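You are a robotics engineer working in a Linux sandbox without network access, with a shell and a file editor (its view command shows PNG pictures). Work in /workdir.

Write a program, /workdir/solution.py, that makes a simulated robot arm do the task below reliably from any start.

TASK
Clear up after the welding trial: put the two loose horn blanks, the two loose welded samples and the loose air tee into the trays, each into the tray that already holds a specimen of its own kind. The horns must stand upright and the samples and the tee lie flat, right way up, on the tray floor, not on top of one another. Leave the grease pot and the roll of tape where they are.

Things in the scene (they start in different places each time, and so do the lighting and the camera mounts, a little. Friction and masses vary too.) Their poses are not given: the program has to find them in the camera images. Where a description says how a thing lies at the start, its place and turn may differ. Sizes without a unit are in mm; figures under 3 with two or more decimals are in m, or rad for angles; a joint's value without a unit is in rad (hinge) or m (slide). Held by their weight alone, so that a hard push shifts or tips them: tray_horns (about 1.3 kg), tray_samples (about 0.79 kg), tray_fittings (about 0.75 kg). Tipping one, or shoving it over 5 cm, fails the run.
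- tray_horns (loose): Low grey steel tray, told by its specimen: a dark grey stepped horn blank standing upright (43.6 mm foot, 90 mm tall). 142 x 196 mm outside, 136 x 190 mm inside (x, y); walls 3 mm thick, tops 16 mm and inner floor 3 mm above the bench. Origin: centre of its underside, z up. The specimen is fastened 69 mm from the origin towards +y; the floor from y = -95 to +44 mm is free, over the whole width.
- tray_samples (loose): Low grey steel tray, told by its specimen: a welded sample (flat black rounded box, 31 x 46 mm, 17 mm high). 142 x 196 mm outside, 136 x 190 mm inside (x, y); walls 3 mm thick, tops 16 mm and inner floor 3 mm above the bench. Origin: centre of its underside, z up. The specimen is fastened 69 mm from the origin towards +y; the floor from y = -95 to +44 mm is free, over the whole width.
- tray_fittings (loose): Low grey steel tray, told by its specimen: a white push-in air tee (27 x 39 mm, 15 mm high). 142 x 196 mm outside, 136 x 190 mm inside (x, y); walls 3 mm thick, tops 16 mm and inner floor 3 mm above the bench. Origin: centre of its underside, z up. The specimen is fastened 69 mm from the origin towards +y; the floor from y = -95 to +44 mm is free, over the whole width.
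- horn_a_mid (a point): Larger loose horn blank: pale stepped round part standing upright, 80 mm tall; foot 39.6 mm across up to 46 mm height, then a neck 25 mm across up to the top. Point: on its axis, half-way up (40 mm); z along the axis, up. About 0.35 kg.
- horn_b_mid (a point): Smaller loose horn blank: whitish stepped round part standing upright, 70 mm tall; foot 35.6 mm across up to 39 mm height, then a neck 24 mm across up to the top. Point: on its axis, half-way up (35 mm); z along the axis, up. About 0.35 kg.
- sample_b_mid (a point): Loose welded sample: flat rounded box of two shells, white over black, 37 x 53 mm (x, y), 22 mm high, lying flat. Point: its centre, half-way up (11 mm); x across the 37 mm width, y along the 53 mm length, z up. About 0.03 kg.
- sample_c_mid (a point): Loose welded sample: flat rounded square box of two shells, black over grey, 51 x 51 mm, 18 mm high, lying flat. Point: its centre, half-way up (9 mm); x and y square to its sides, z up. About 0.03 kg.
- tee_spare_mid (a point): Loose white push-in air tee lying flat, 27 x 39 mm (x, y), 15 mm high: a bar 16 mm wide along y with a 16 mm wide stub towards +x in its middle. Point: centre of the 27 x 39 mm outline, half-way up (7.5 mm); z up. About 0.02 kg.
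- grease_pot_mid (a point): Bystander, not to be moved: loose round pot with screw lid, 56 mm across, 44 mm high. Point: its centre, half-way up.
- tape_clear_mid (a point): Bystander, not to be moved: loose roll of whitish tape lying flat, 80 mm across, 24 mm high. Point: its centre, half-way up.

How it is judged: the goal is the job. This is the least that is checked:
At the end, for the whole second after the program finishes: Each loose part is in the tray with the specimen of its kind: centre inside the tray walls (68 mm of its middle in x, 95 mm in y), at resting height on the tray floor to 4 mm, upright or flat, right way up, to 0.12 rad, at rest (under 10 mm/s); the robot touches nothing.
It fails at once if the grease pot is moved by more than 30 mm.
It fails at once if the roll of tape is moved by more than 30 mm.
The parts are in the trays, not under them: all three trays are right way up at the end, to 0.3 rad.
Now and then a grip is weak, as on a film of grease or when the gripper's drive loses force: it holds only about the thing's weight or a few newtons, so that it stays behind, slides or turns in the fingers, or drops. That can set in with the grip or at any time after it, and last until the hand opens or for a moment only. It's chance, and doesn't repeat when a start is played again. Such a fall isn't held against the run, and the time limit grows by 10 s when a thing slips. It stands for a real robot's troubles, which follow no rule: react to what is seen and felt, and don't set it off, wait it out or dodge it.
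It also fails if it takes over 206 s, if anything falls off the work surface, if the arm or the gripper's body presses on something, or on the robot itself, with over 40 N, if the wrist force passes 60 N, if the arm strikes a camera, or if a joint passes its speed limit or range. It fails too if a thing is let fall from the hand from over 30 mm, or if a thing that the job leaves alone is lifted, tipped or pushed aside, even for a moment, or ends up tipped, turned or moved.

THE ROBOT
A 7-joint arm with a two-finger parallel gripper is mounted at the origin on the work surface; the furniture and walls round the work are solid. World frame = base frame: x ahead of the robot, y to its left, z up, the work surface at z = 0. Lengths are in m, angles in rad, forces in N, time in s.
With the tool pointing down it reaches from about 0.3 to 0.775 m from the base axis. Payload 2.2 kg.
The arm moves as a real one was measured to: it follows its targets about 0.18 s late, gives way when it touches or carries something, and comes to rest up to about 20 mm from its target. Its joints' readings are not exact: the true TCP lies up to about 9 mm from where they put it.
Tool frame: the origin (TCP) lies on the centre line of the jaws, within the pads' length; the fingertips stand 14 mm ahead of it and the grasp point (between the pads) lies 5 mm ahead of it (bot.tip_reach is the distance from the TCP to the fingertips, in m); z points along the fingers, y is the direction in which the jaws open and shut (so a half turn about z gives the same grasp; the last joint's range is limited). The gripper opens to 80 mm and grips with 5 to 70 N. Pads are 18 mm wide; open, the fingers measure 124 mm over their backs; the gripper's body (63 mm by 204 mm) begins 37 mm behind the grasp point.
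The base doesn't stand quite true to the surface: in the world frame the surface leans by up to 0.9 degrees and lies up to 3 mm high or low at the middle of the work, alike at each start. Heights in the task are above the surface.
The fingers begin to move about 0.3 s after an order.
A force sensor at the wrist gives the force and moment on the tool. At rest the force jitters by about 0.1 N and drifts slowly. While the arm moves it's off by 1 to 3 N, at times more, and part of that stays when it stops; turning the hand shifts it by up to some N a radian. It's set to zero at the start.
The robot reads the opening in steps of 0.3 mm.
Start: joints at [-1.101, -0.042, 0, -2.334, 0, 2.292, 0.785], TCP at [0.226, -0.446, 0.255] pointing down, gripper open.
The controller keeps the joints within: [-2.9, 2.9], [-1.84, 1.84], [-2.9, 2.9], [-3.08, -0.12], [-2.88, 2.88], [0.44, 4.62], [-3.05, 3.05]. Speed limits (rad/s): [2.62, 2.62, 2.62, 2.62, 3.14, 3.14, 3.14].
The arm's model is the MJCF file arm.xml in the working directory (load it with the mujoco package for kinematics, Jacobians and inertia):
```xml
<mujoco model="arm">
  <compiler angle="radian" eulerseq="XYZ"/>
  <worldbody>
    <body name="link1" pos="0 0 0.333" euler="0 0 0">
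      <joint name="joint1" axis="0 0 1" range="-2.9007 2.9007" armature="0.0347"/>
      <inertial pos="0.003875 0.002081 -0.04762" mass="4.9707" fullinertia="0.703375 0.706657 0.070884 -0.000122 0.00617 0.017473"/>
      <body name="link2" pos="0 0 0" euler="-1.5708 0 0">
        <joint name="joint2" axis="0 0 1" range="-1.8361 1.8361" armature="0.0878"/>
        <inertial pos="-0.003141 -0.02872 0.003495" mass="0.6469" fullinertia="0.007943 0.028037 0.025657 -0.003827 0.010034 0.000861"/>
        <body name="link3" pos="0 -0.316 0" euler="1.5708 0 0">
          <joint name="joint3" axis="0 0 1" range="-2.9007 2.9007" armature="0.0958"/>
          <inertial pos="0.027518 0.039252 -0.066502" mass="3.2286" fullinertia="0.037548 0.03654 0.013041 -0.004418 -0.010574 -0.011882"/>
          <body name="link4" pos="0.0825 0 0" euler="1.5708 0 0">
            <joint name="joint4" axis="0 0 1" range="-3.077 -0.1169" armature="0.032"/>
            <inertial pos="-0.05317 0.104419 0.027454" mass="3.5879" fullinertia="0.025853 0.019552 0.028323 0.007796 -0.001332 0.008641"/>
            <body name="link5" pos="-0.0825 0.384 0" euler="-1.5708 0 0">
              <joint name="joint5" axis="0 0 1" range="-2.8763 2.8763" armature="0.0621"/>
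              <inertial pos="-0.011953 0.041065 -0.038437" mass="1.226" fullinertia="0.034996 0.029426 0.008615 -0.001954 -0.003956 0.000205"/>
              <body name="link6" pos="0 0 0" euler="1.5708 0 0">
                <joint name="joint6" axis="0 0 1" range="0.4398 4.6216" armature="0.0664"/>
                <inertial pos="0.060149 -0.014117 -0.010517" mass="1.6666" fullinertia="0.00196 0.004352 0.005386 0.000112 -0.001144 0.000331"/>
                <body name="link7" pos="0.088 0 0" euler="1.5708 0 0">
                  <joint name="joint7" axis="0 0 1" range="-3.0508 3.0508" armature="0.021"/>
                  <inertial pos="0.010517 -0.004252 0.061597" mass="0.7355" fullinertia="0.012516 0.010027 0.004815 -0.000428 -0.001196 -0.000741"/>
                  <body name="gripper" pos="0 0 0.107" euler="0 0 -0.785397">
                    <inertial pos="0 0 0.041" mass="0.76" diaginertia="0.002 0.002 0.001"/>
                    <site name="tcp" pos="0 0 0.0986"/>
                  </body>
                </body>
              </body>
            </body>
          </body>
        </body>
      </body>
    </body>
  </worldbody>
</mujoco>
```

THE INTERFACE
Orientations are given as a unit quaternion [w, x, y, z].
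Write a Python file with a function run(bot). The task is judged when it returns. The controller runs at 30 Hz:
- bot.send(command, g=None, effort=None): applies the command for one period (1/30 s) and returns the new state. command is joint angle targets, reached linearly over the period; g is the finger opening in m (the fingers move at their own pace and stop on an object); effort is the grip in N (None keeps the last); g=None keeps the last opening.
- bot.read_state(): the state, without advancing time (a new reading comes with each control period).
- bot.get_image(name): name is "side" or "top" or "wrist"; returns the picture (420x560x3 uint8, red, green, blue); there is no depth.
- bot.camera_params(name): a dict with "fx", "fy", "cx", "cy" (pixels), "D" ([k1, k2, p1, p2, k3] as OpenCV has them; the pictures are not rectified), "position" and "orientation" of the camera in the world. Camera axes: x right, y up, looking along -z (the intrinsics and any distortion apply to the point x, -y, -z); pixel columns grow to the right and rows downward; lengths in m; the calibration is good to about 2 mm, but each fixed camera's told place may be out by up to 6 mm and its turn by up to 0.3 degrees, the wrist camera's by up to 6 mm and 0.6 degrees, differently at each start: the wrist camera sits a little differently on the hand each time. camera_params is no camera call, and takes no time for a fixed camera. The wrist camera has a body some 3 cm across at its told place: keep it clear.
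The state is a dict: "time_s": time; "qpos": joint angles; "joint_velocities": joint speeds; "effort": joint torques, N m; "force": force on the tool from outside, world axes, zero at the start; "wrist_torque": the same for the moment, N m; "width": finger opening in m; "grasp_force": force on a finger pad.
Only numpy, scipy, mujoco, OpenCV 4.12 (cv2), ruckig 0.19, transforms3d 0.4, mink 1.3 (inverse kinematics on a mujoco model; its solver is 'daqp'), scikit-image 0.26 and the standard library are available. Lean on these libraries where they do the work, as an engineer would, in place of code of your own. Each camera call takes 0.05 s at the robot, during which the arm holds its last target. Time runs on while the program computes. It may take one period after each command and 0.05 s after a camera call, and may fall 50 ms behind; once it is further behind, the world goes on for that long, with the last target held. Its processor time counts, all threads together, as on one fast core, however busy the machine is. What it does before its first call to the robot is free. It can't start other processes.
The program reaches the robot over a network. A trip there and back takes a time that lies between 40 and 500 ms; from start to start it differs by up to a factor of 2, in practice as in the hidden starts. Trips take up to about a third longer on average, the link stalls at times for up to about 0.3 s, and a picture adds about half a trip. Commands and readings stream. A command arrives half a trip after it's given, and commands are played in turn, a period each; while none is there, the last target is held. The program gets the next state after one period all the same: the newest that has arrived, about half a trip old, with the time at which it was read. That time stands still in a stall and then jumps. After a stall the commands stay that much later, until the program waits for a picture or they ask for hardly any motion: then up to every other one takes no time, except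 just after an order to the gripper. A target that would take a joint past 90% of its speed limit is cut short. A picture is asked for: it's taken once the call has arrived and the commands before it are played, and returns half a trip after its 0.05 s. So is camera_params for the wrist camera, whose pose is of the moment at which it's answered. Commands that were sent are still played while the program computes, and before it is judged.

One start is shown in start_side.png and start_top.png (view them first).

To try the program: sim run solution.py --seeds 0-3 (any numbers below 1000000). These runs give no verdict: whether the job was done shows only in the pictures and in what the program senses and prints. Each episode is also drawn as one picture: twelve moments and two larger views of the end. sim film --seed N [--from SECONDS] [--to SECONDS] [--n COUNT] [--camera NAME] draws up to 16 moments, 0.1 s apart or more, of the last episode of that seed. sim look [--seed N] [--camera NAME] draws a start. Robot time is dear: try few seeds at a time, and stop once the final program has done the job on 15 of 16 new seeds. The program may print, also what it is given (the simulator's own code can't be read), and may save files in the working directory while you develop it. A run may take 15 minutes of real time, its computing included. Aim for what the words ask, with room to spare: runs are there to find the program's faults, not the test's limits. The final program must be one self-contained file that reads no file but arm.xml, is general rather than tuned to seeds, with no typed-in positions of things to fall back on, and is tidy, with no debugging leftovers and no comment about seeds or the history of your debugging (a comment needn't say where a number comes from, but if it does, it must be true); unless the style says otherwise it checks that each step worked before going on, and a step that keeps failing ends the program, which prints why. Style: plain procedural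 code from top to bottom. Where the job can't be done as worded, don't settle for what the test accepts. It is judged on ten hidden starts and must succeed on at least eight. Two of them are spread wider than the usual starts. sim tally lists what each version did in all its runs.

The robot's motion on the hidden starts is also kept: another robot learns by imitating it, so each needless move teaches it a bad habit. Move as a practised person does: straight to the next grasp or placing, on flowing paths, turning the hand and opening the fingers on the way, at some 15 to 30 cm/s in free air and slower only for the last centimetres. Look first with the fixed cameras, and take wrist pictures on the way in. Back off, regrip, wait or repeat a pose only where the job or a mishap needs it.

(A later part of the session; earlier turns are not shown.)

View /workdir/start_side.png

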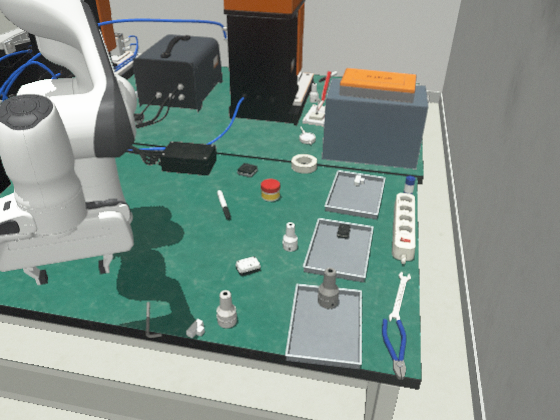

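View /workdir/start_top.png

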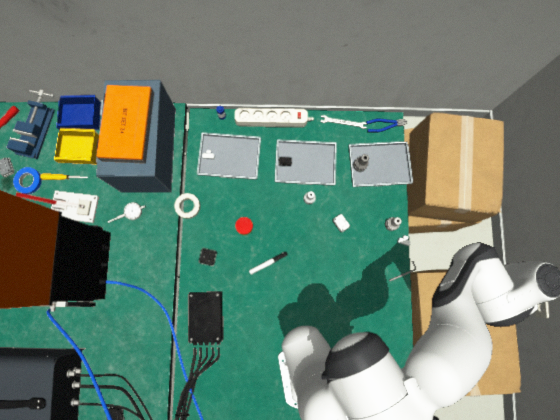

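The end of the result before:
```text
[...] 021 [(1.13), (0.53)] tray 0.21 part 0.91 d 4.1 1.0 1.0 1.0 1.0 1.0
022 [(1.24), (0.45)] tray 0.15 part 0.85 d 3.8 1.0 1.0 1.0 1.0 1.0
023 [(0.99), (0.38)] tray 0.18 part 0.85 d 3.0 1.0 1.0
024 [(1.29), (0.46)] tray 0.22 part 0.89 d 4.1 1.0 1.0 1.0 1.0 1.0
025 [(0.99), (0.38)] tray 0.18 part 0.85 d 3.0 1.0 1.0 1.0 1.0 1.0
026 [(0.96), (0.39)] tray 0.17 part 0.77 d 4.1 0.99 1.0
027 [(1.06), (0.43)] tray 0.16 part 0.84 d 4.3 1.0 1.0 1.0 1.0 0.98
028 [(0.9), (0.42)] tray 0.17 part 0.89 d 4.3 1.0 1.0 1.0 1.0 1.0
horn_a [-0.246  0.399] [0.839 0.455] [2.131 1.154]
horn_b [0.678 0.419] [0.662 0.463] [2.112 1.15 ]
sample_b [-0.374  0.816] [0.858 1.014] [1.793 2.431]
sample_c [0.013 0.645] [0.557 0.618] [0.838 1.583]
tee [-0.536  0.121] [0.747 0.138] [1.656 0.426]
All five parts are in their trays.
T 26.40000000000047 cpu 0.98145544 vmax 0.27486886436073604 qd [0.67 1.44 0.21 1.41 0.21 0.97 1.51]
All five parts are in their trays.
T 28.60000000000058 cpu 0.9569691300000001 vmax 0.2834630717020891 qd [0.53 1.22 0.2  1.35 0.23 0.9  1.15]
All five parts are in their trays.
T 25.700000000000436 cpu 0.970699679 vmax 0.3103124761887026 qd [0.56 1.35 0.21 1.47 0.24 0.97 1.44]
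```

```bash
cd /workdir && awk 'length>120{print FILENAME": "FNR}' solution.py; sim run solution.py --seeds 100-103
```

```text
seed 100: ran (41.98 s, 0.42 s of it while the program computed)
  peaks (forces smoothed over 0.04 s; joint_speed as a share of its limit): {'wrist_N': 8.21, 'joint_speed': 0.45}
  printed:
    All five parts are in their trays.
seed 101: ran (36.91 s, 0.44 s of it while the program computed)
  peaks (forces smoothed over 0.04 s; joint_speed as a share of its limit): {'wrist_N': 6.2, 'joint_speed': 0.54}
  printed:
    All five parts are in their trays.
seed 102: ran (42.96 s, 0.42 s of it while the program computed)
  peaks (forces smoothed over 0.04 s; joint_speed as a share of its limit): {'wrist_N': 8.79, 'joint_speed': 0.56}
  printed:
    All five parts are in their trays.
seed 103: ran (36.77 s, 0.5 s of it while the program computed)
  peaks (forces smoothed over 0.04 s; joint_speed as a share of its limit): {'wrist_N': 6.45, 'joint_speed': 0.55}
  printed:
    All five parts are in their trays.
seed 100 drawn, picture: /workdir/pics/film_44_100.png
seed 101 drawn, picture: /workdir/pics/film_44_101.png
seed 102 drawn, picture: /workdir/pics/film_44_102.png
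seed 103 drawn, picture: /workdir/pics/film_44_103.png
4 run
```

```bash
cd /workdir && cat > dev/ends.py <<'EOF'
import sys,cv2,glob,os,numpy as np
T=[]
for s in sys.argv[1:]:
    f=max(glob.glob(f'pics/film_*_{s}.png'),key=os.path.getmtime); im=cv2.imread(f)[675:]
    w=im.shape[1]//2; r=im[:,w:]; h,ww=r.shape[:2]
    c=r[int(h*.2):int(h*.72),int(ww*.27):int(ww*.8)]
    c=cv2.resize(c,(720,530),interpolation=cv2.INTER_CUBIC); cv2.putText(c,s,(8,520),0,1,(0,255,255),2); T.append(c)
while len(T)%2: T.append(T[0]*0)
cv2.imwrite('dev/m.png',np.vstack([np.hstack(T[i:i+2]) for i in range(0,len(T),2)]))
EOF
python dev/ends.py 100 101 102 103
```

View /workdir/dev/m.png

View /workdir/pics/film_44_102.png

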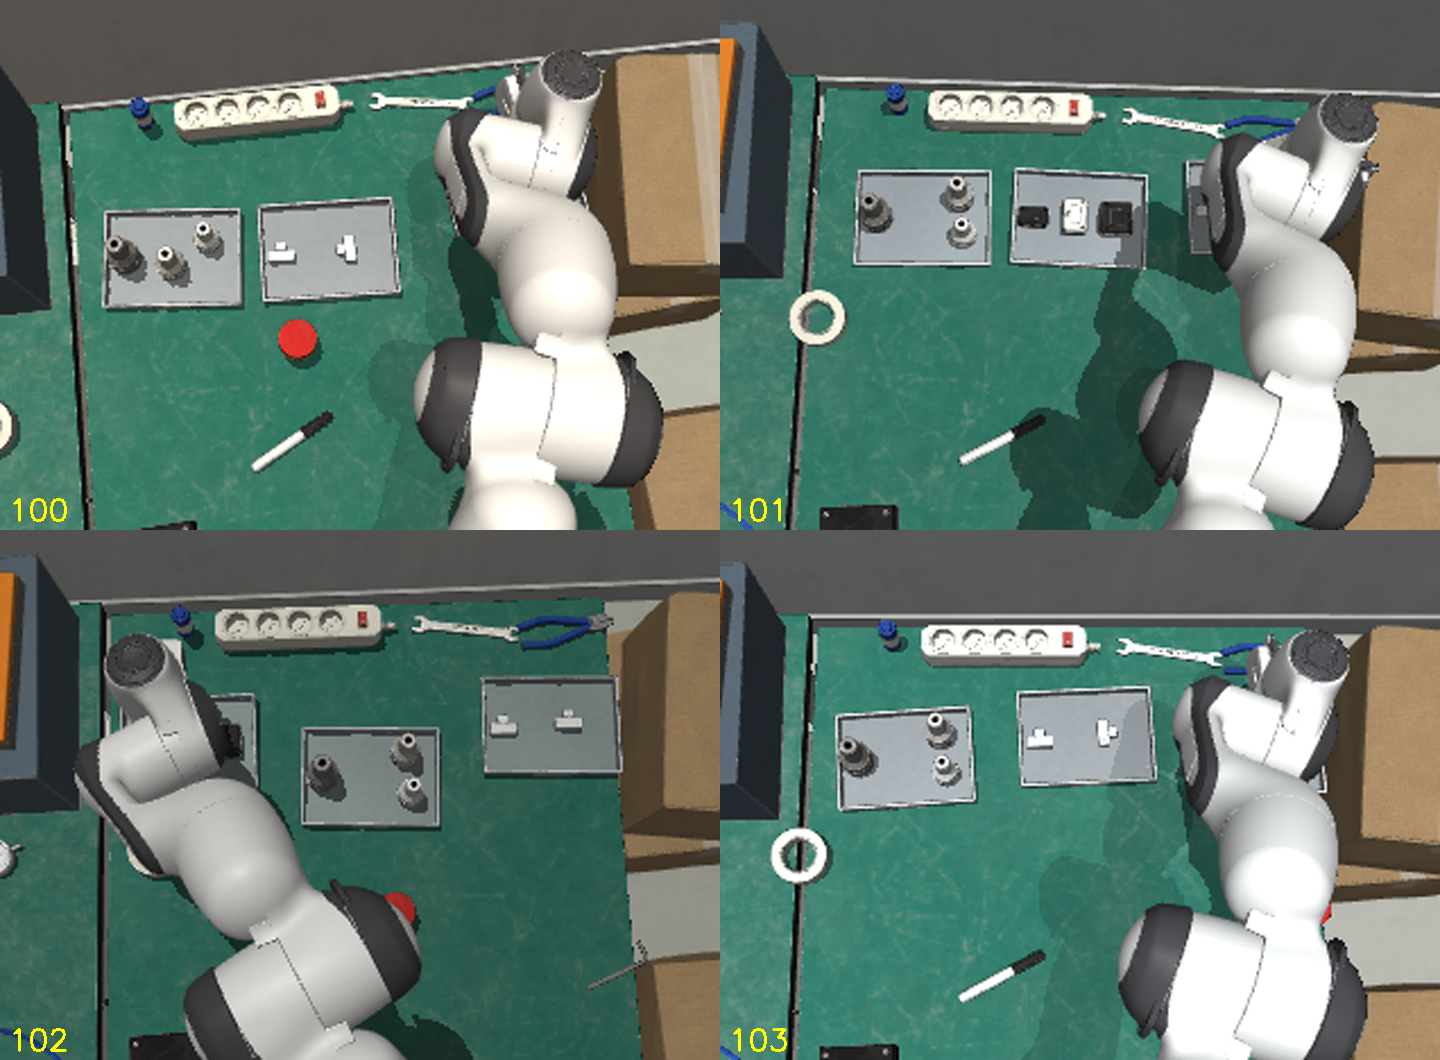

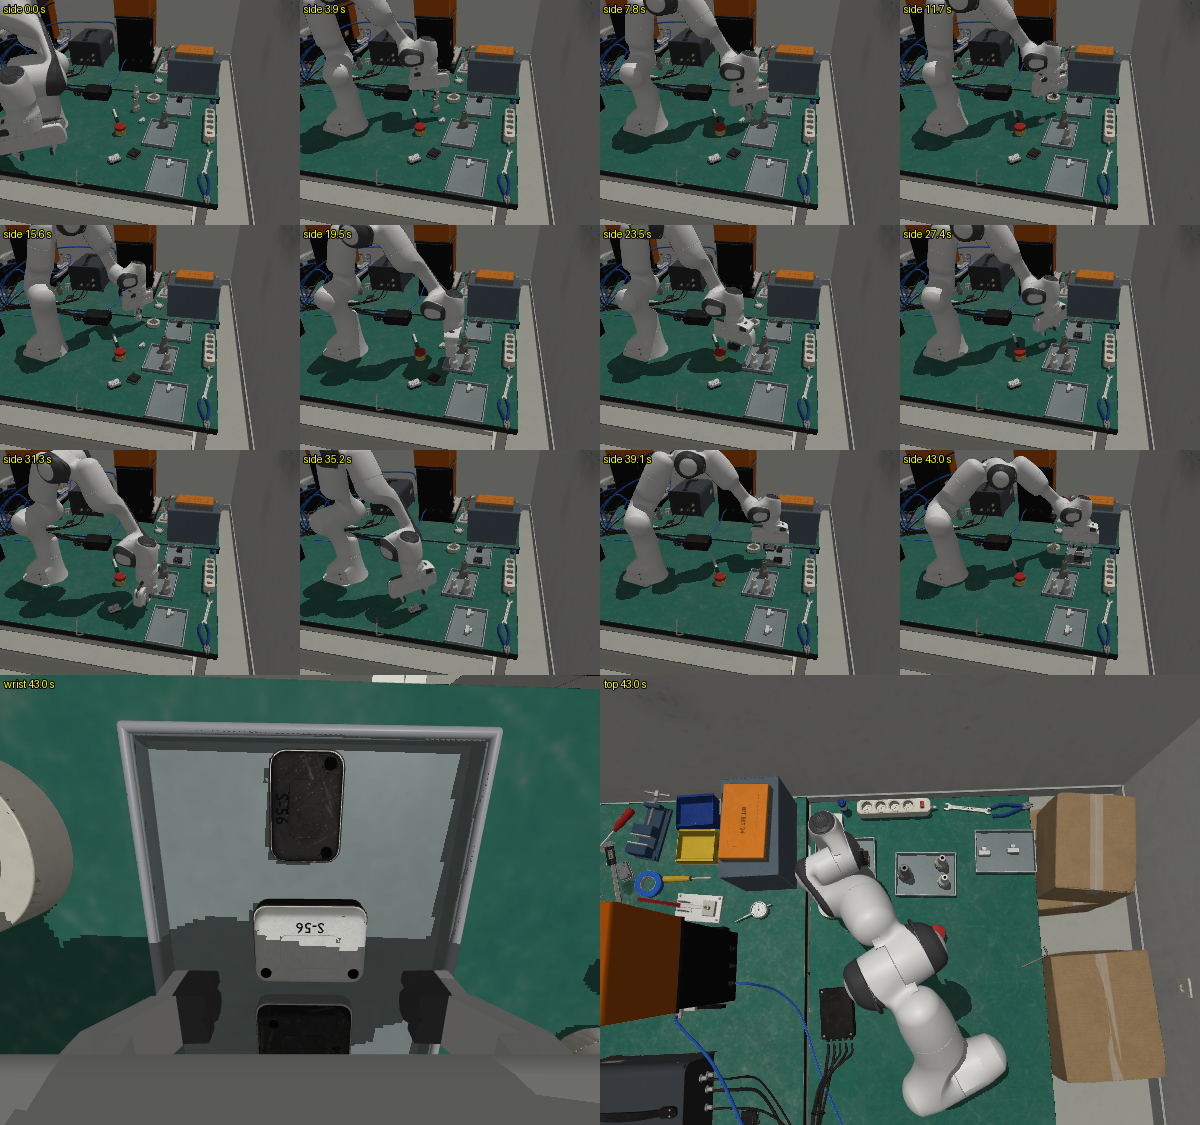

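```bash
cd /workdir && cat > dev/ends.py <<'EOF'
import sys,cv2,glob,os,numpy as np
T=[]
for s in sys.argv[1:]:
    f=max(glob.glob(f'pics/film_*_{s}.png'),key=os.path.getmtime); im=cv2.imread(f)[675:]
    w=im.shape[1]//2; r=im[:,w:]; h,ww=r.shape[:2]
    c=cv2.resize(r[int(h*.2):int(h*.72),int(ww*.22):int(ww*.8)],(500,340),interpolation=cv2.INTER_CUBIC)
    c=np.hstack([cv2.resize(im[:400,50:w-50],(400,340),interpolation=cv2.INTER_AREA),c]); cv2.putText(c,s,(8,330),0,1,(0,255,255),2); T.append(c)
while len(T)%2: T.append(T[0]*0)
cv2.imwrite('dev/m.png',np.vstack([np.hstack(T[i:i+2]) for i in range(0,len(T),2)]))
EOF
python dev/ends.py 100 101 102 103; sim look --seed 100 --camera top
```

View /workdir/dev/m.png

View /workdir/pics/look_31.png

```text
picture: /workdir/pics/look_31.png
```

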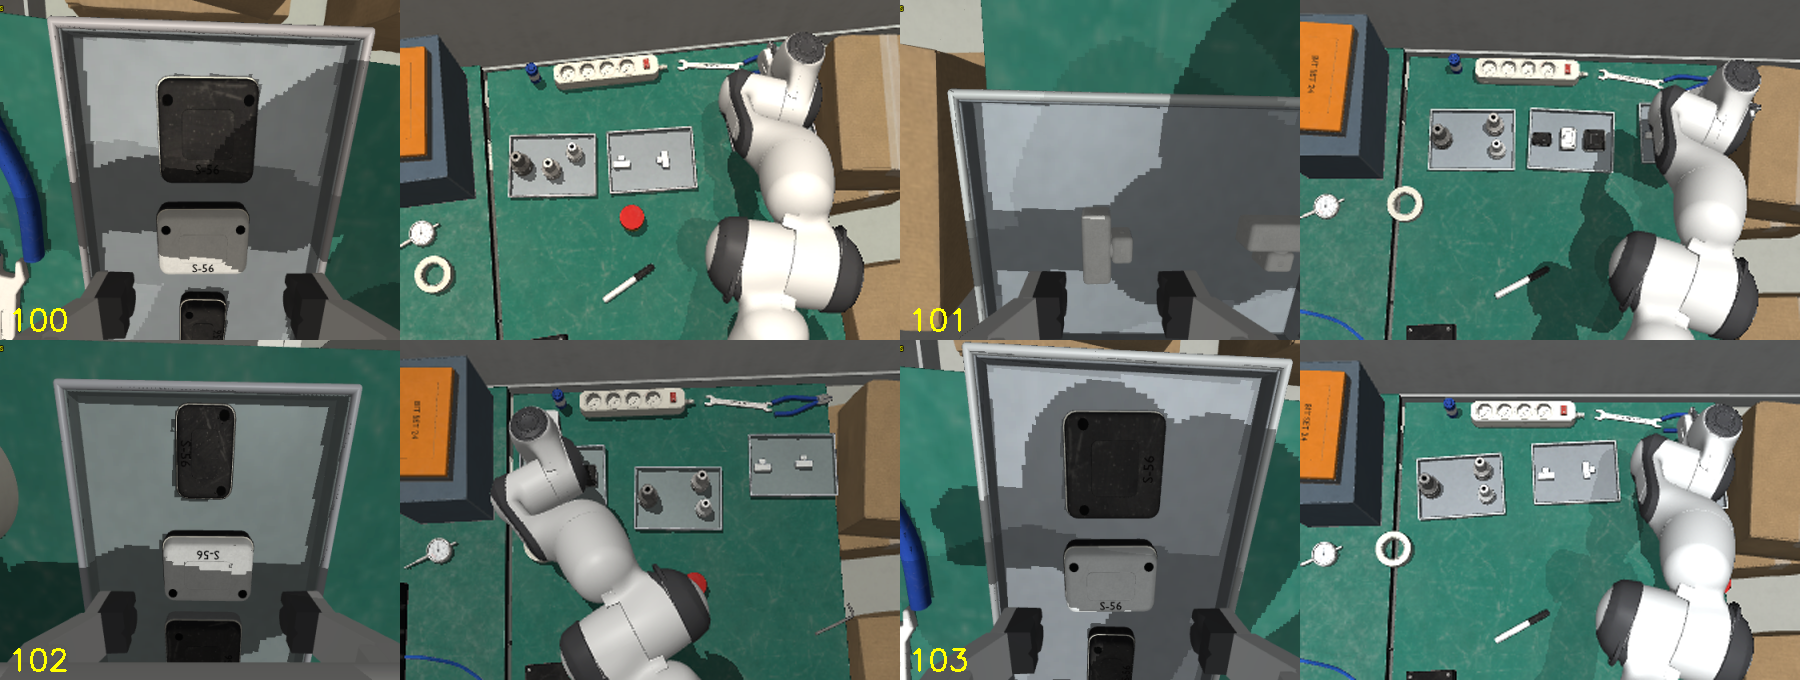

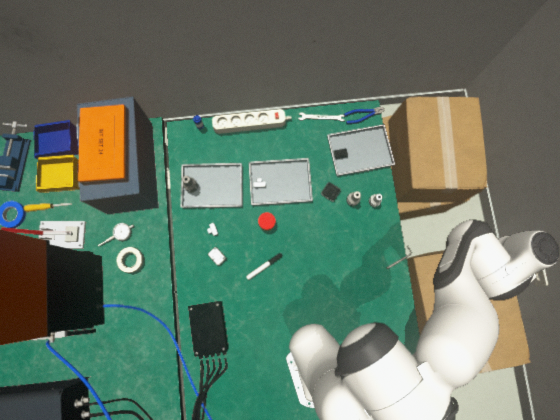

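```bash
cd /workdir && mkdir -p data/looks && for s in $(seq 300 379); do p=$(sim look --seed $s --camera top | sed 's/picture: //'); cp $p data/looks/top_$s.png; done; python - <<'EOF'
import cv2,numpy as np
for k in range(2):
    T=[]
    for s in range(300+40*k,340+40*k):
        im=cv2.imread(f'data/looks/top_{s}.png')[70:350,70:460].copy(); cv2.putText(im,str(s),(2,18),0,.6,(0,255,255),2); T.append(im)
    cv2.imwrite(f'dev/m{k}.png',np.vstack([np.hstack(T[i:i+5]) for i in range(0,40,5)]))
EOF
```

View /workdir/dev/m0.png

View /workdir/dev/m1.png

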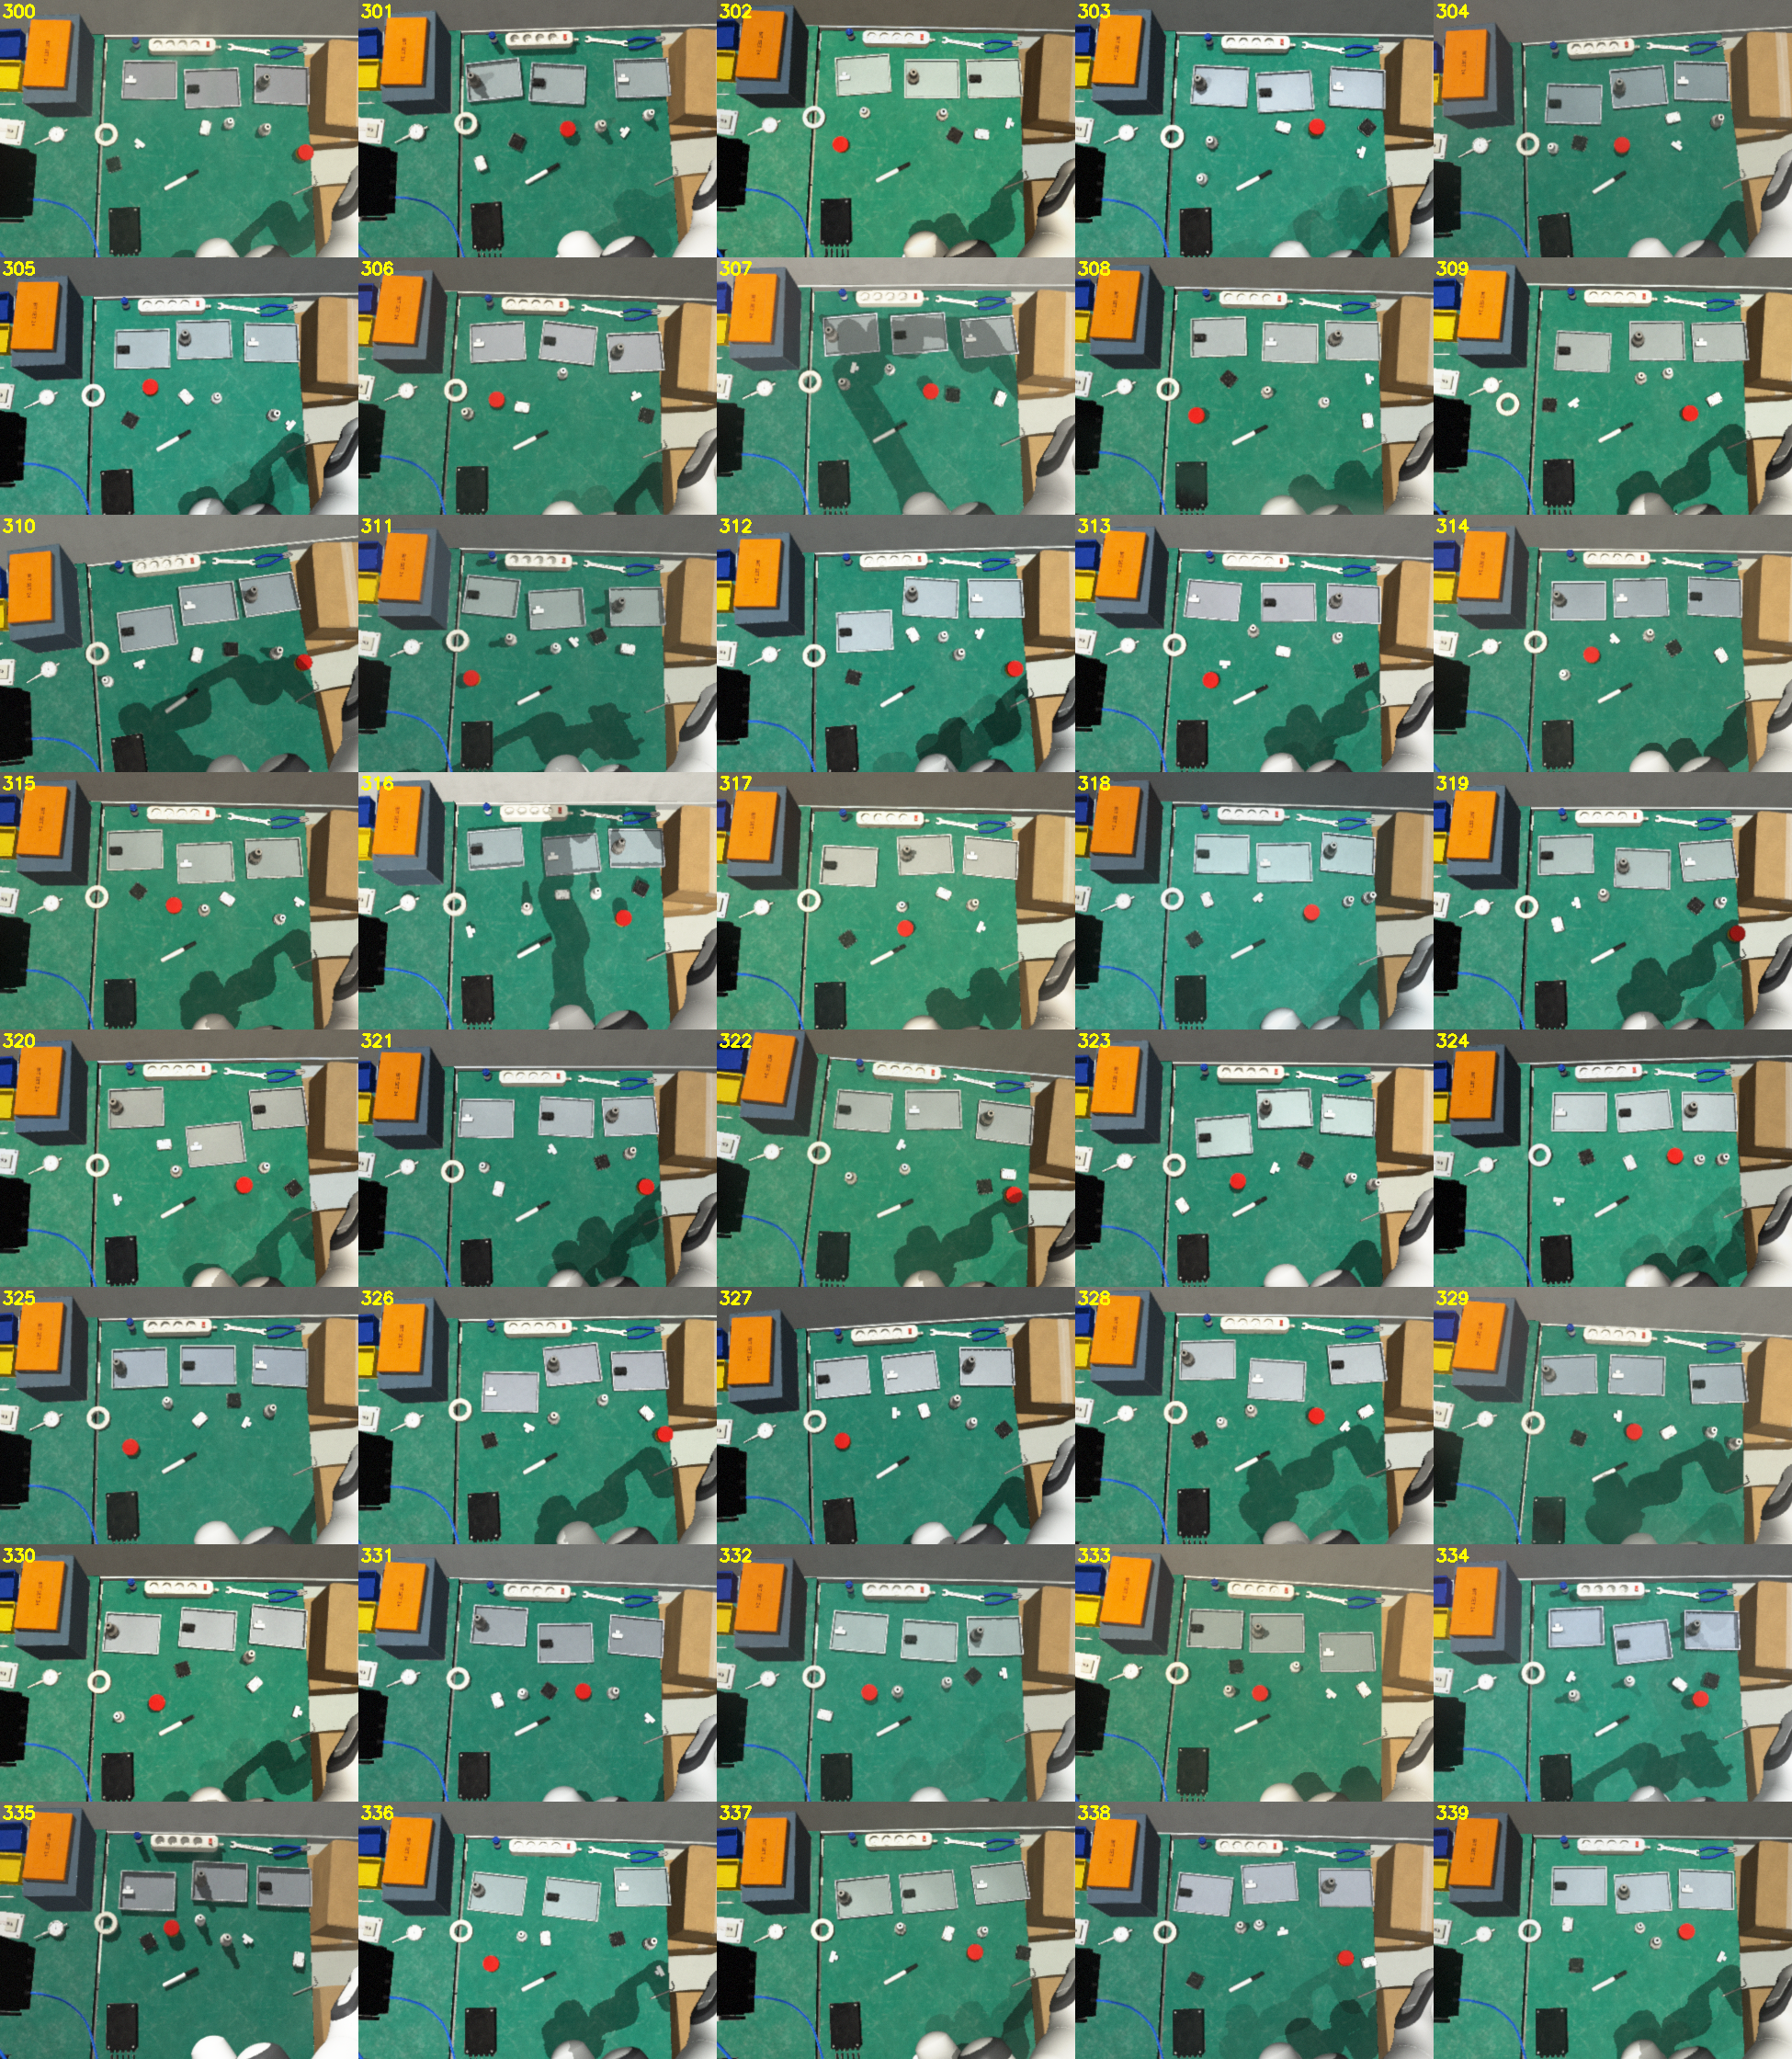

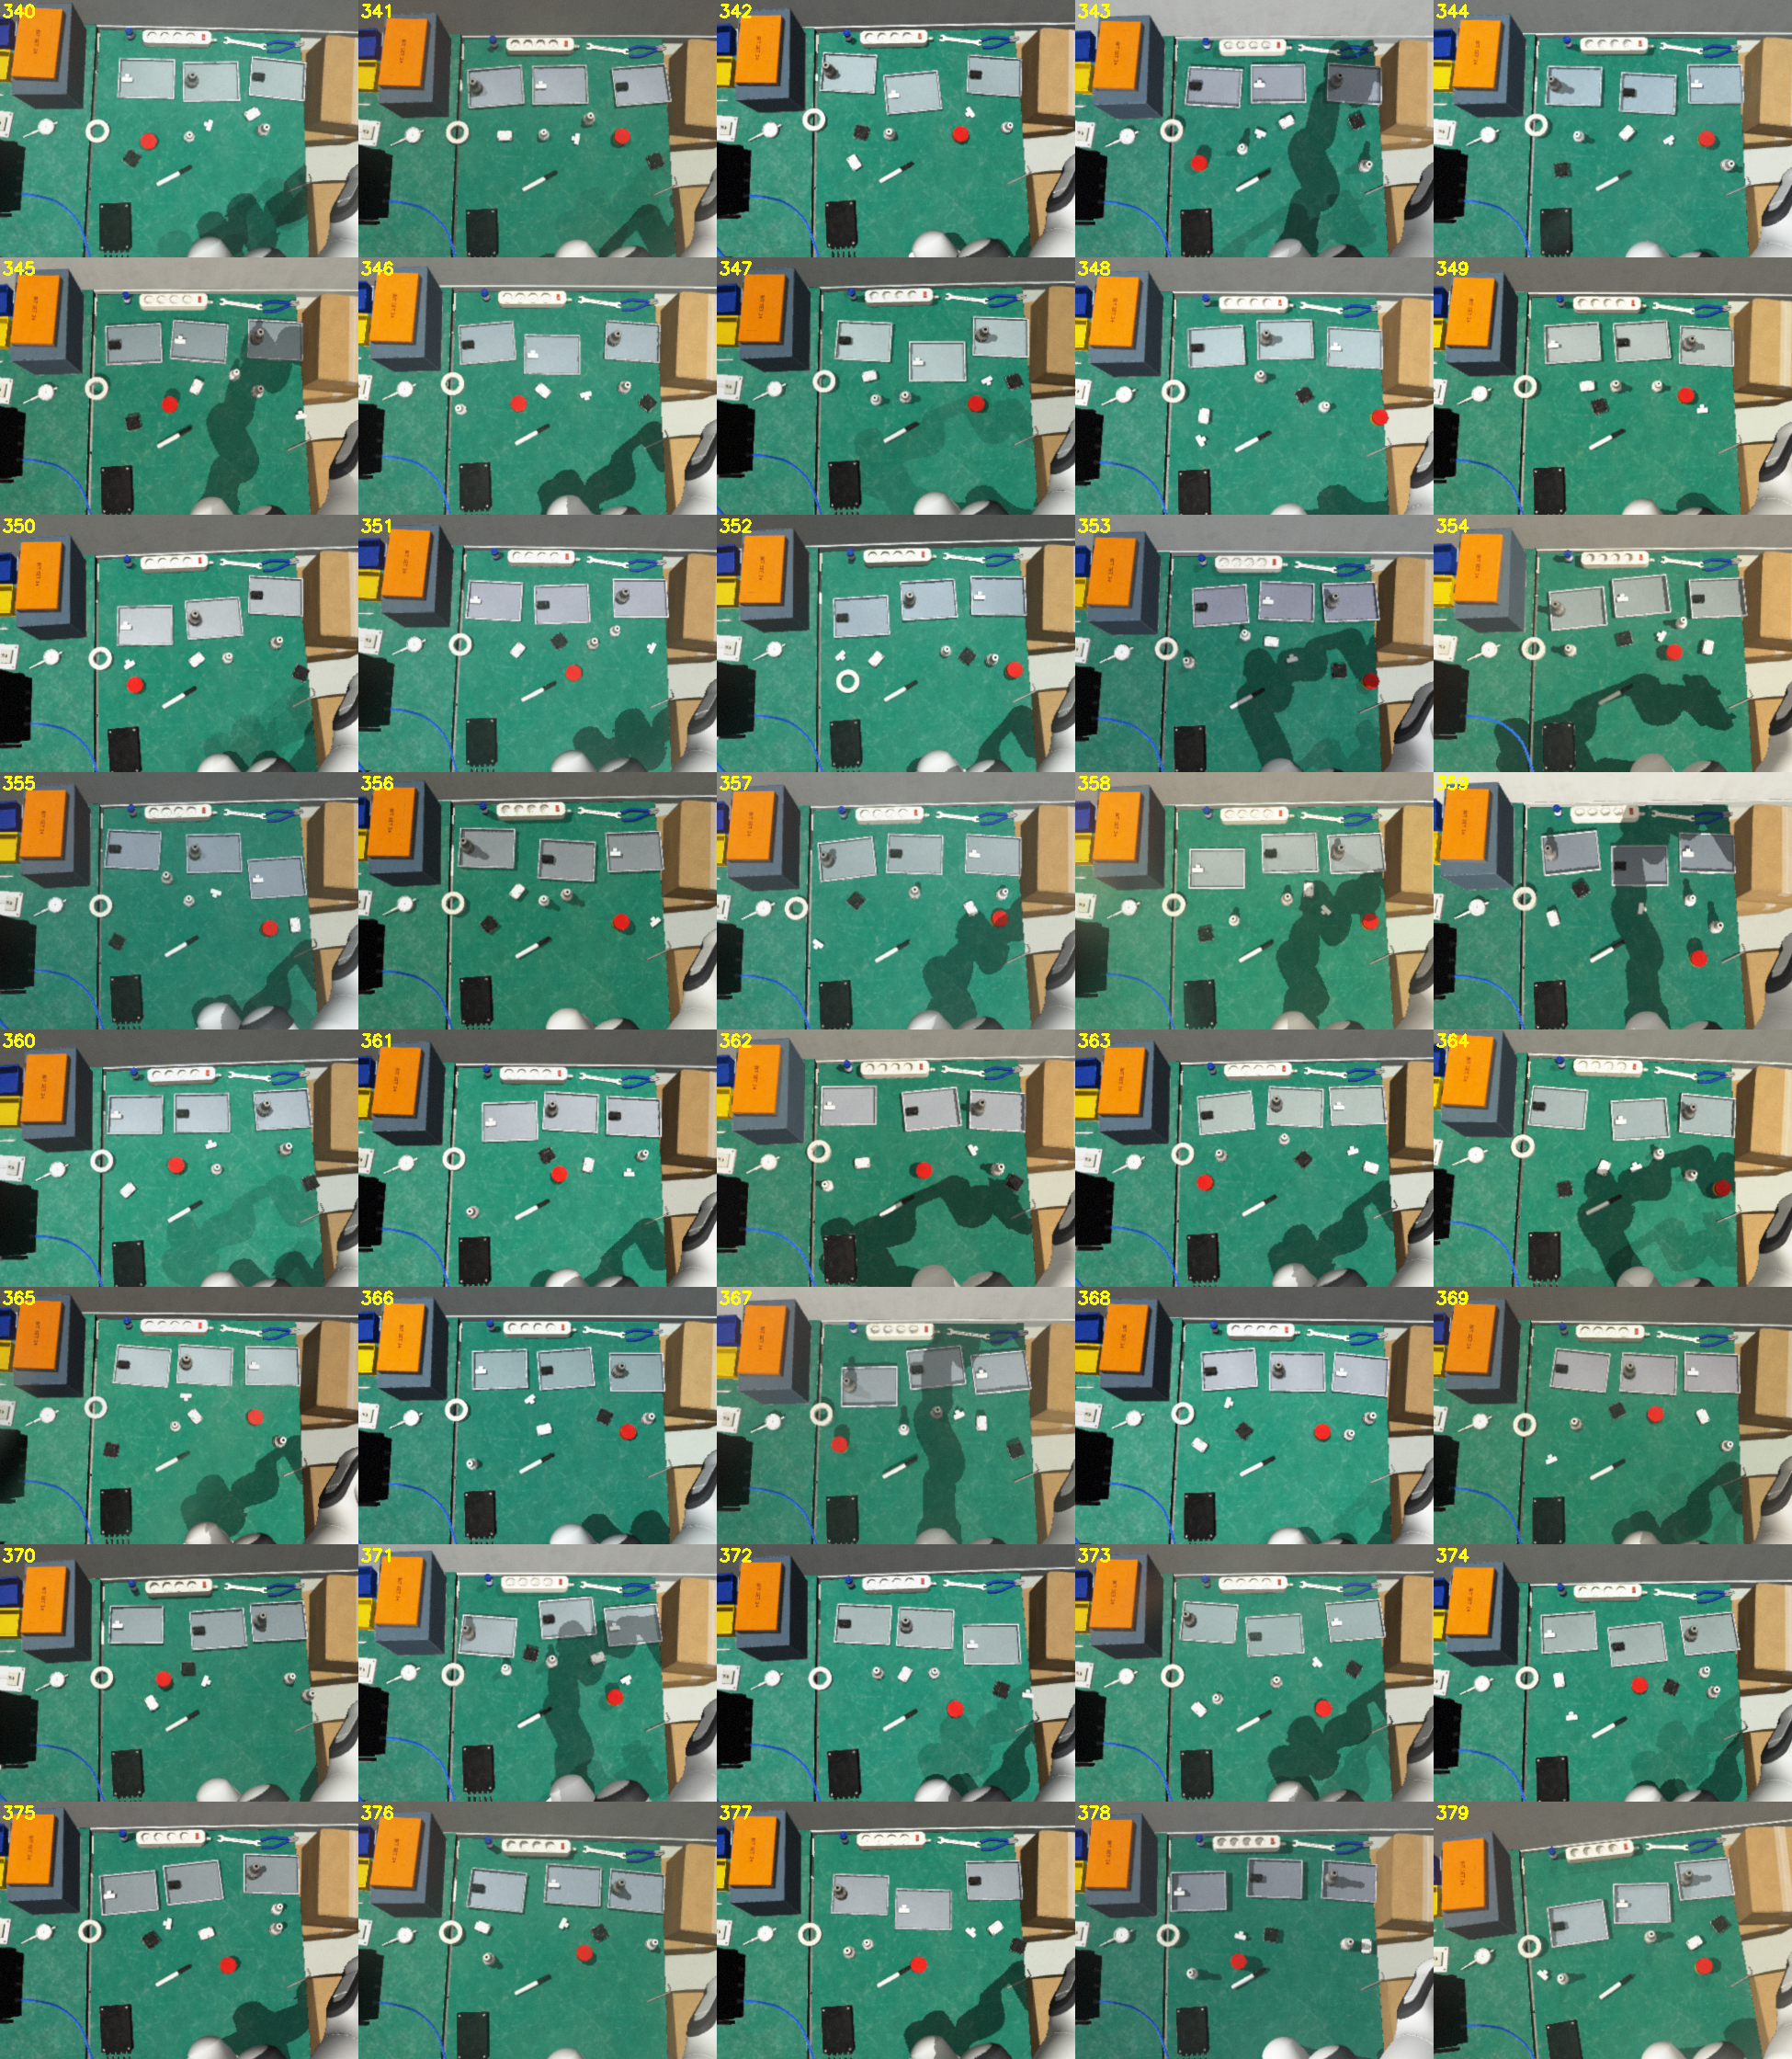

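```bash
cd /workdir && for s in $(seq 300 379) 100; do p=$(sim look --seed $s --camera side | sed 's/picture: //'); cp $p data/looks/side_$s.png; done; cp pics/look_31.png data/looks/top_100.png; cat > dev/reg.py <<'EOF'
import sys; sys.path[:0]=['.','dev']
from show import *; import solution as S
from scipy.spatial.transform import Rotation as Ro
sift=cv2.SIFT_create(contrastThreshold=.015); bf=cv2.BFMatcher()
refs=[pickle.load(open(glob.glob(f'data/run_{k}*')[0],'rb')) for k in ('000','003','008')]
def KD(l): return np.array([[l['fx'],0,l['cx']],[0,l['fy'],l['cy']],[0,0,1]]),np.array(l['D'],float)
out={}
for cam in ('top','side'):
    im,l=refs[0]['fixed'][cam][0][:2]; K,D=KD(l); print([ (round(r['fixed'][cam][0][1]['fx'],1),r['fixed'][cam][0][1]['D'][0]) for r in refs])
    kp,de=sift.detectAndCompute(cv2.cvtColor(im,cv2.COLOR_RGB2GRAY),None)
    n=cv2.undistortPoints(np.float32([k.pt for k in kp])[:,None],K,D)[:,0]; ray=np.c_[n,np.ones(len(n))]@S.camera_axes(l).T
    P=np.array(l['position'])+ray*((.01-l['position'][2])/ray[:,2])[:,None]
    ok=(P[:,0]>-.2)&(P[:,0]<.86)&(P[:,1]>-.36)&(P[:,1]<1.0)&(ray[:,2]<0); P,de=P[ok],de[ok]
    for s in [*range(300,380),100]:
        j=cv2.imread(f'data/looks/{cam}_{s}.png'); k2,d2=sift.detectAndCompute(cv2.cvtColor(j,cv2.COLOR_BGR2GRAY),None)
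        m=[a for a,b in bf.knnMatch(de,d2,k=2) if a.distance<.75*b.distance]
        o,rv,tv,inl=cv2.solvePnPRansac(P[[a.queryIdx for a in m]],np.float64([k2[a.trainIdx].pt for a in m]),K,D,reprojectionError=1.5,iterationsCount=1000,flags=cv2.SOLVEPNP_SQPNP)
        R=cv2.Rodrigues(rv)[0].T; pos=(-R@tv)[:,0]
        out[cam,s]=(j[...,::-1].copy(),dict(l,position=pos,orientation=np.roll(Ro.from_matrix(R*[1,-1,-1]).as_quat(),1)))
        if len(inl)<25 or np.linalg.norm(pos-l['position'])>.12: print(cam,s,len(inl),pos.round(3))
pickle.dump(out,open('data/looks/all.pkl','wb'))
EOF
python dev/reg.py
PYTHONPATH=dev python - <<'EOF'
from ed import *
rep("np.arange(-0.42, 0.52, GRID)","np.arange(-0.42, 0.66, GRID)")
save()
EOF
cat > dev/t_looks.py <<'EOF'
import sys; sys.path[:0]=['.','dev']
from show import *; import solution as S
A=pickle.load(open('data/looks/all.pkl','rb'))
class B:
    def __init__(s,k): s.k=k
    def get_image(s,n): return A[n,s.k][0]
    def camera_params(s,n): return A[n,s.k][1]
lsa=S.linear_sum_assignment; marg=[]
def spy(c):
    i,j=lsa(c); b=c[i,j].sum(); m=9
    for a,e in zip(i,j):
        d=c.copy(); d[a,e]=99; m=min(m,d[lsa(d)].sum()-b)
    marg.append(round(float(m),2)); return i,j
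S.linear_sum_assignment=spy
rf=S.refine; sc=[]
def spyr(v,sh,p,sp): r=rf(v,sh,p,sp); sc.append((len(v),float(r[1]))); return r
S.refine=spyr
COL={'horn_a':(0,0,255),'horn_b':(255,0,255),'sample_b':(255,0,0),'sample_c':(0,255,255),'tee':(0,128,255)}
T=[]; SC={}
seeds=[int(a) for a in sys.argv[1:]] or [*range(300,380),100]
for k in seeds:
    marg.clear(); sc.clear(); im=cv2.resize(A['top',k][0][...,::-1],None,fx=2,fy=2,interpolation=cv2.INTER_CUBIC)
    try:
        s=S.survey(B(k)); v=s.views['top']; SC[k]=s
        ps=min(x[1] for x in sc if x[0]==2); ts=sorted(x[1] for x in sc[:5])
        if marg[0]<.6 or marg[1]<.25 or ps<.6 or ts[2]<.75 or ts[1]>.35: print(k,marg,'part',round(ps,2),'tray',np.round(ts,2))
        for p in s.parts:
            for q in S.project(v,S.outline(v,p.kind.shape,p.pose)[0])*2+.5: cv2.circle(im,tuple(q.round().astype(int)),1,COL[p.name],-1)
        for n,t in s.trays.items():
            q=S.project(v,S.to_world(t,[[0,.0,0]]))[0]*2; cv2.putText(im,n[0].upper(),tuple(q.astype(int)),0,.7,(0,0,0),2)
        for b in s.bystanders: cv2.circle(im,tuple((S.project(v,b[None,[0,1,3]])[0]*2).astype(int)),4,(0,0,0),-1)
    except S.Stop as e: print(k,'STOP',e,marg)
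    im=im[220:620,220:880].copy(); cv2.putText(im,str(k),(2,390),0,1,(0,255,255),2); T.append(cv2.resize(im,None,fx=.7,fy=.7,interpolation=cv2.INTER_AREA))
while len(T)%4: T.append(T[0]*0)
for j in range(0,len(T),28): cv2.imwrite(f'dev/m{j//28}.png',np.vstack([np.hstack(T[i:i+4]) for i in range(j,min(j+28,len(T)),4)]))
for s in SC.values(): s.views=None
EOF
OMP_NUM_THREADS=1 python dev/t_looks.py
```

```text
[(421.7, np.float64(-0.055769906635632346)), (421.7, np.float64(-0.055769906635632346)), (421.7, np.float64(-0.055769906635632346))]
top 316 56 [0.305 0.25  1.384]
top 318 41 [0.486 0.138 1.355]
top 328 43 [0.359 0.1   1.33 ]
top 329 21 [0.309 0.107 1.392]
top 337 54 [0.36  0.115 1.374]
top 339 37 [0.291 0.212 1.408]
top 343 25 [0.355 0.152 1.368]
top 354 24 [0.392 0.061 1.384]
top 358 42 [0.392 0.118 1.315]
top 373 42 [0.341 0.041 1.331]
[(502.4, np.float64(0.008169590281445817)), (502.4, np.float64(0.008169590281445817)), (502.4, np.float64(0.008169590281445817))]
300 [1.25, 0.2] part 0.73 tray [0.47 0.49 0.92 1.09 1.1 ]
301 [1.03, 0.17] part 0.75 tray [0.17 0.34 0.8  0.81 0.96]
302 [1.23, 0.23] part 0.94 tray [0.19 0.33 0.94 1.11 1.19]
303 [1.14, 0.19] part 0.76 tray [0.27 0.34 0.68 0.93 0.98]
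304 [0.73, 0.08] part 0.55 tray [0.16 0.43 0.79 0.92 1.04]
305 [0.95, 0.14] part 0.79 tray [0.18 0.33 0.91 1.06 1.1 ]
306 [1.14, 0.08] part 0.63 tray [0.18 0.49 0.72 0.77 0.92]
307 [1.28, 0.09] part 0.77 tray [0.48 0.51 0.92 1.04 1.07]
308 [1.09, 0.17] part 0.74 tray [0.25 0.32 0.87 0.9  1.02]
309 [1.09, 0.14] part 0.75 tray [0.15 0.33 0.77 0.94 1.  ]
310 [1.12, 0.05] part 0.65 tray [0.44 0.5  0.92 0.92 0.96]
311 [1.34, 0.0] part 0.83 tray [0.14 0.47 0.91 0.97 1.04]
313 [1.14, 0.22] part 0.8 tray [0.21 0.31 0.9  0.99 1.14]
314 [1.16, 0.32] part 0.88 tray [0.45 0.48 0.97 1.12 1.23]
316 [0.95, 0.39] part 0.82 tray [0.09 0.43 0.93 0.93 0.99]
317 [0.91, 0.13] part 0.67 tray [0.14 0.51 0.82 0.86 0.9 ]
318 [0.53, 0.08] part 0.47 tray [0.14 0.38 0.55 0.55 0.57]
320 [1.14, 0.28] part 0.67 tray [0.24 0.26 0.73 0.81 0.96]
321 [1.06, 0.09] part 0.53 tray [0.18 0.42 0.71 0.72 0.79]
322 [1.03, 0.04] part 0.74 tray [0.29 0.46 0.76 0.83 0.94]
323 [1.17, 0.08] part 0.62 tray [0.23 0.34 0.84 0.98 1.07]
324 [1.09, 0.13] part 0.56 tray [0.17 0.35 0.89 0.9  1.09]
325 [1.19, 0.24] part 0.65 tray [0.11 0.32 0.8  0.93 0.97]
326 [1.48, 0.14] part 0.77 tray [0.25 0.33 0.83 1.05 1.15]
327 [1.28, 0.22] part 0.81 tray [0.17 0.33 0.96 1.12 1.12]
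328 [1.17, 0.07] part 0.56 tray [0.17 0.47 0.59 0.61 0.66]
329 [1.21, 0.18] part 0.64 tray [0.16 0.43 0.91 0.94 1.06]
330 [1.32, 0.23] part 0.82 tray [0.21 0.33 0.87 1.08 1.12]
331 [1.21, 0.15] part 0.75 tray [0.19 0.45 0.84 0.98 1.1 ]
332 [0.98, 0.2] part 0.78 tray [0.11 0.51 0.93 0.95 1.08]
333 [0.75, 0.28] part 0.85 tray [0.45 0.52 1.09 1.14 1.17]
334 [1.05, 0.26] part 0.89 tray [0.48 0.49 0.91 1.09 1.09]
335 [0.98, 0.23] part 0.8 tray [0.29 0.31 0.91 1.03 1.07]
336 [1.24, 0.21] part 0.9 tray [0.19 0.33 0.93 1.04 1.06]
337 [0.87, 0.04] part 0.62 tray [0.18 0.19 0.65 0.75 0.77]
338 [1.34, 0.03] part 0.72 tray [0.16 0.32 0.95 1.05 1.11]
339 [1.09, 0.03] part 0.57 tray [0.15 0.28 0.9  0.9  1.12]
340 [1.11, 0.21] part 0.78 tray [0.12 0.51 0.96 1.08 1.1 ]
341 [1.21, 0.27] part 0.9 tray [0.26 0.47 0.9  1.09 1.09]
343 [1.08, 0.15] part 0.61 tray [0.21 0.41 0.67 0.68 0.81]
344 [1.37, 0.29] part 0.73 tray [0.21 0.47 0.85 0.99 1.06]
345 [1.25, 0.23] part 0.77 tray [0.15 0.46 0.9  1.08 1.09]
346 [1.34, 0.28] part 0.84 tray [0.21 0.47 0.88 1.04 1.11]
348 [1.21, 0.24] part 0.86 tray [0.19 0.47 0.89 1.07 1.09]
349 [1.07, 0.13] part 0.85 tray [0.14 0.33 0.94 1.1  1.12]
351 [1.29, 0.19] part 0.89 tray [0.15 0.5  1.04 1.11 1.11]
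352 [0.87, 0.21] part 0.77 tray [0.21 0.51 0.96 1.08 1.1 ]
353 [0.93, 0.01] part 0.55 tray [0.19 0.44 0.67 0.73 0.77]
354 [1.06, 0.08] part 0.69 tray [0.41 0.47 0.69 0.93 1.  ]
355 [1.15, 0.25] part 0.87 tray [0.3  0.49 0.99 1.09 1.11]
356 [1.19, 0.12] part 0.6 tray [0.11 0.33 0.91 0.98 1.08]
357 [1.11, 0.29] part 0.87 tray [0.17 0.45 0.88 1.05 1.05]
358 [0.54, 0.16] part 0.51 tray [0.18 0.46 0.55 0.55 0.62]
359 [1.02, 0.27] part 0.78 tray [0.18 0.48 0.82 1.06 1.13]
360 [1.18, 0.13] part 0.7 tray [0.16 0.3  0.6  0.65 0.81]
362 [1.09, 0.23] part 0.65 tray [0.22 0.48 0.77 0.96 0.99]
363 [1.25, 0.24] part 0.81 tray [0.17 0.33 0.97 0.99 1.09]
364 [1.12, 0.24] part 0.8 tray [0.24 0.49 0.95 1.11 1.14]
365 [0.79, 0.17] part 0.85 tray [0.19 0.23 0.91 1.   1.01]
366 [1.35, 0.16] part 0.66 tray [0.13 0.36 0.88 0.95 1.  ]
367 [0.84, 0.0] part 0.7 tray [0.21 0.46 0.65 0.69 0.74]
368 [0.91, 0.24] part 0.89 tray [0.19 0.34 0.92 1.12 1.17]
369 [1.02, 0.24] part 0.83 tray [0.2  0.49 0.95 1.06 1.06]
370 [0.83, 0.21] part 0.67 tray [0.21 0.33 0.82 0.91 1.05]
371 [1.13, 0.25] part 0.85 tray [0.12 0.48 0.9  1.02 1.04]
372 [0.88, 0.19] part 0.79 tray [0.14 0.36 1.04 1.08 1.13]
373 [0.74, 0.15] part 0.74 tray [0.19 0.23 0.55 0.66 0.68]
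376 [0.98, 0.21] part 0.72 tray [0.16 0.48 0.85 0.89 0.94]
377 [1.4, 0.1] part 0.75 tray [0.19 0.33 0.82 1.02 1.07]
378 [1.19, 0.11] part 0.76 tray [0.21 0.49 0.8  0.86 1.02]
379 [1.12, 0.16] part 0.6 tray [0.44 0.52 0.66 0.84 0.91]
100 [1.07, 0.28] part 0.73 tray [0.21 0.48 0.74 1.05 1.09]
```

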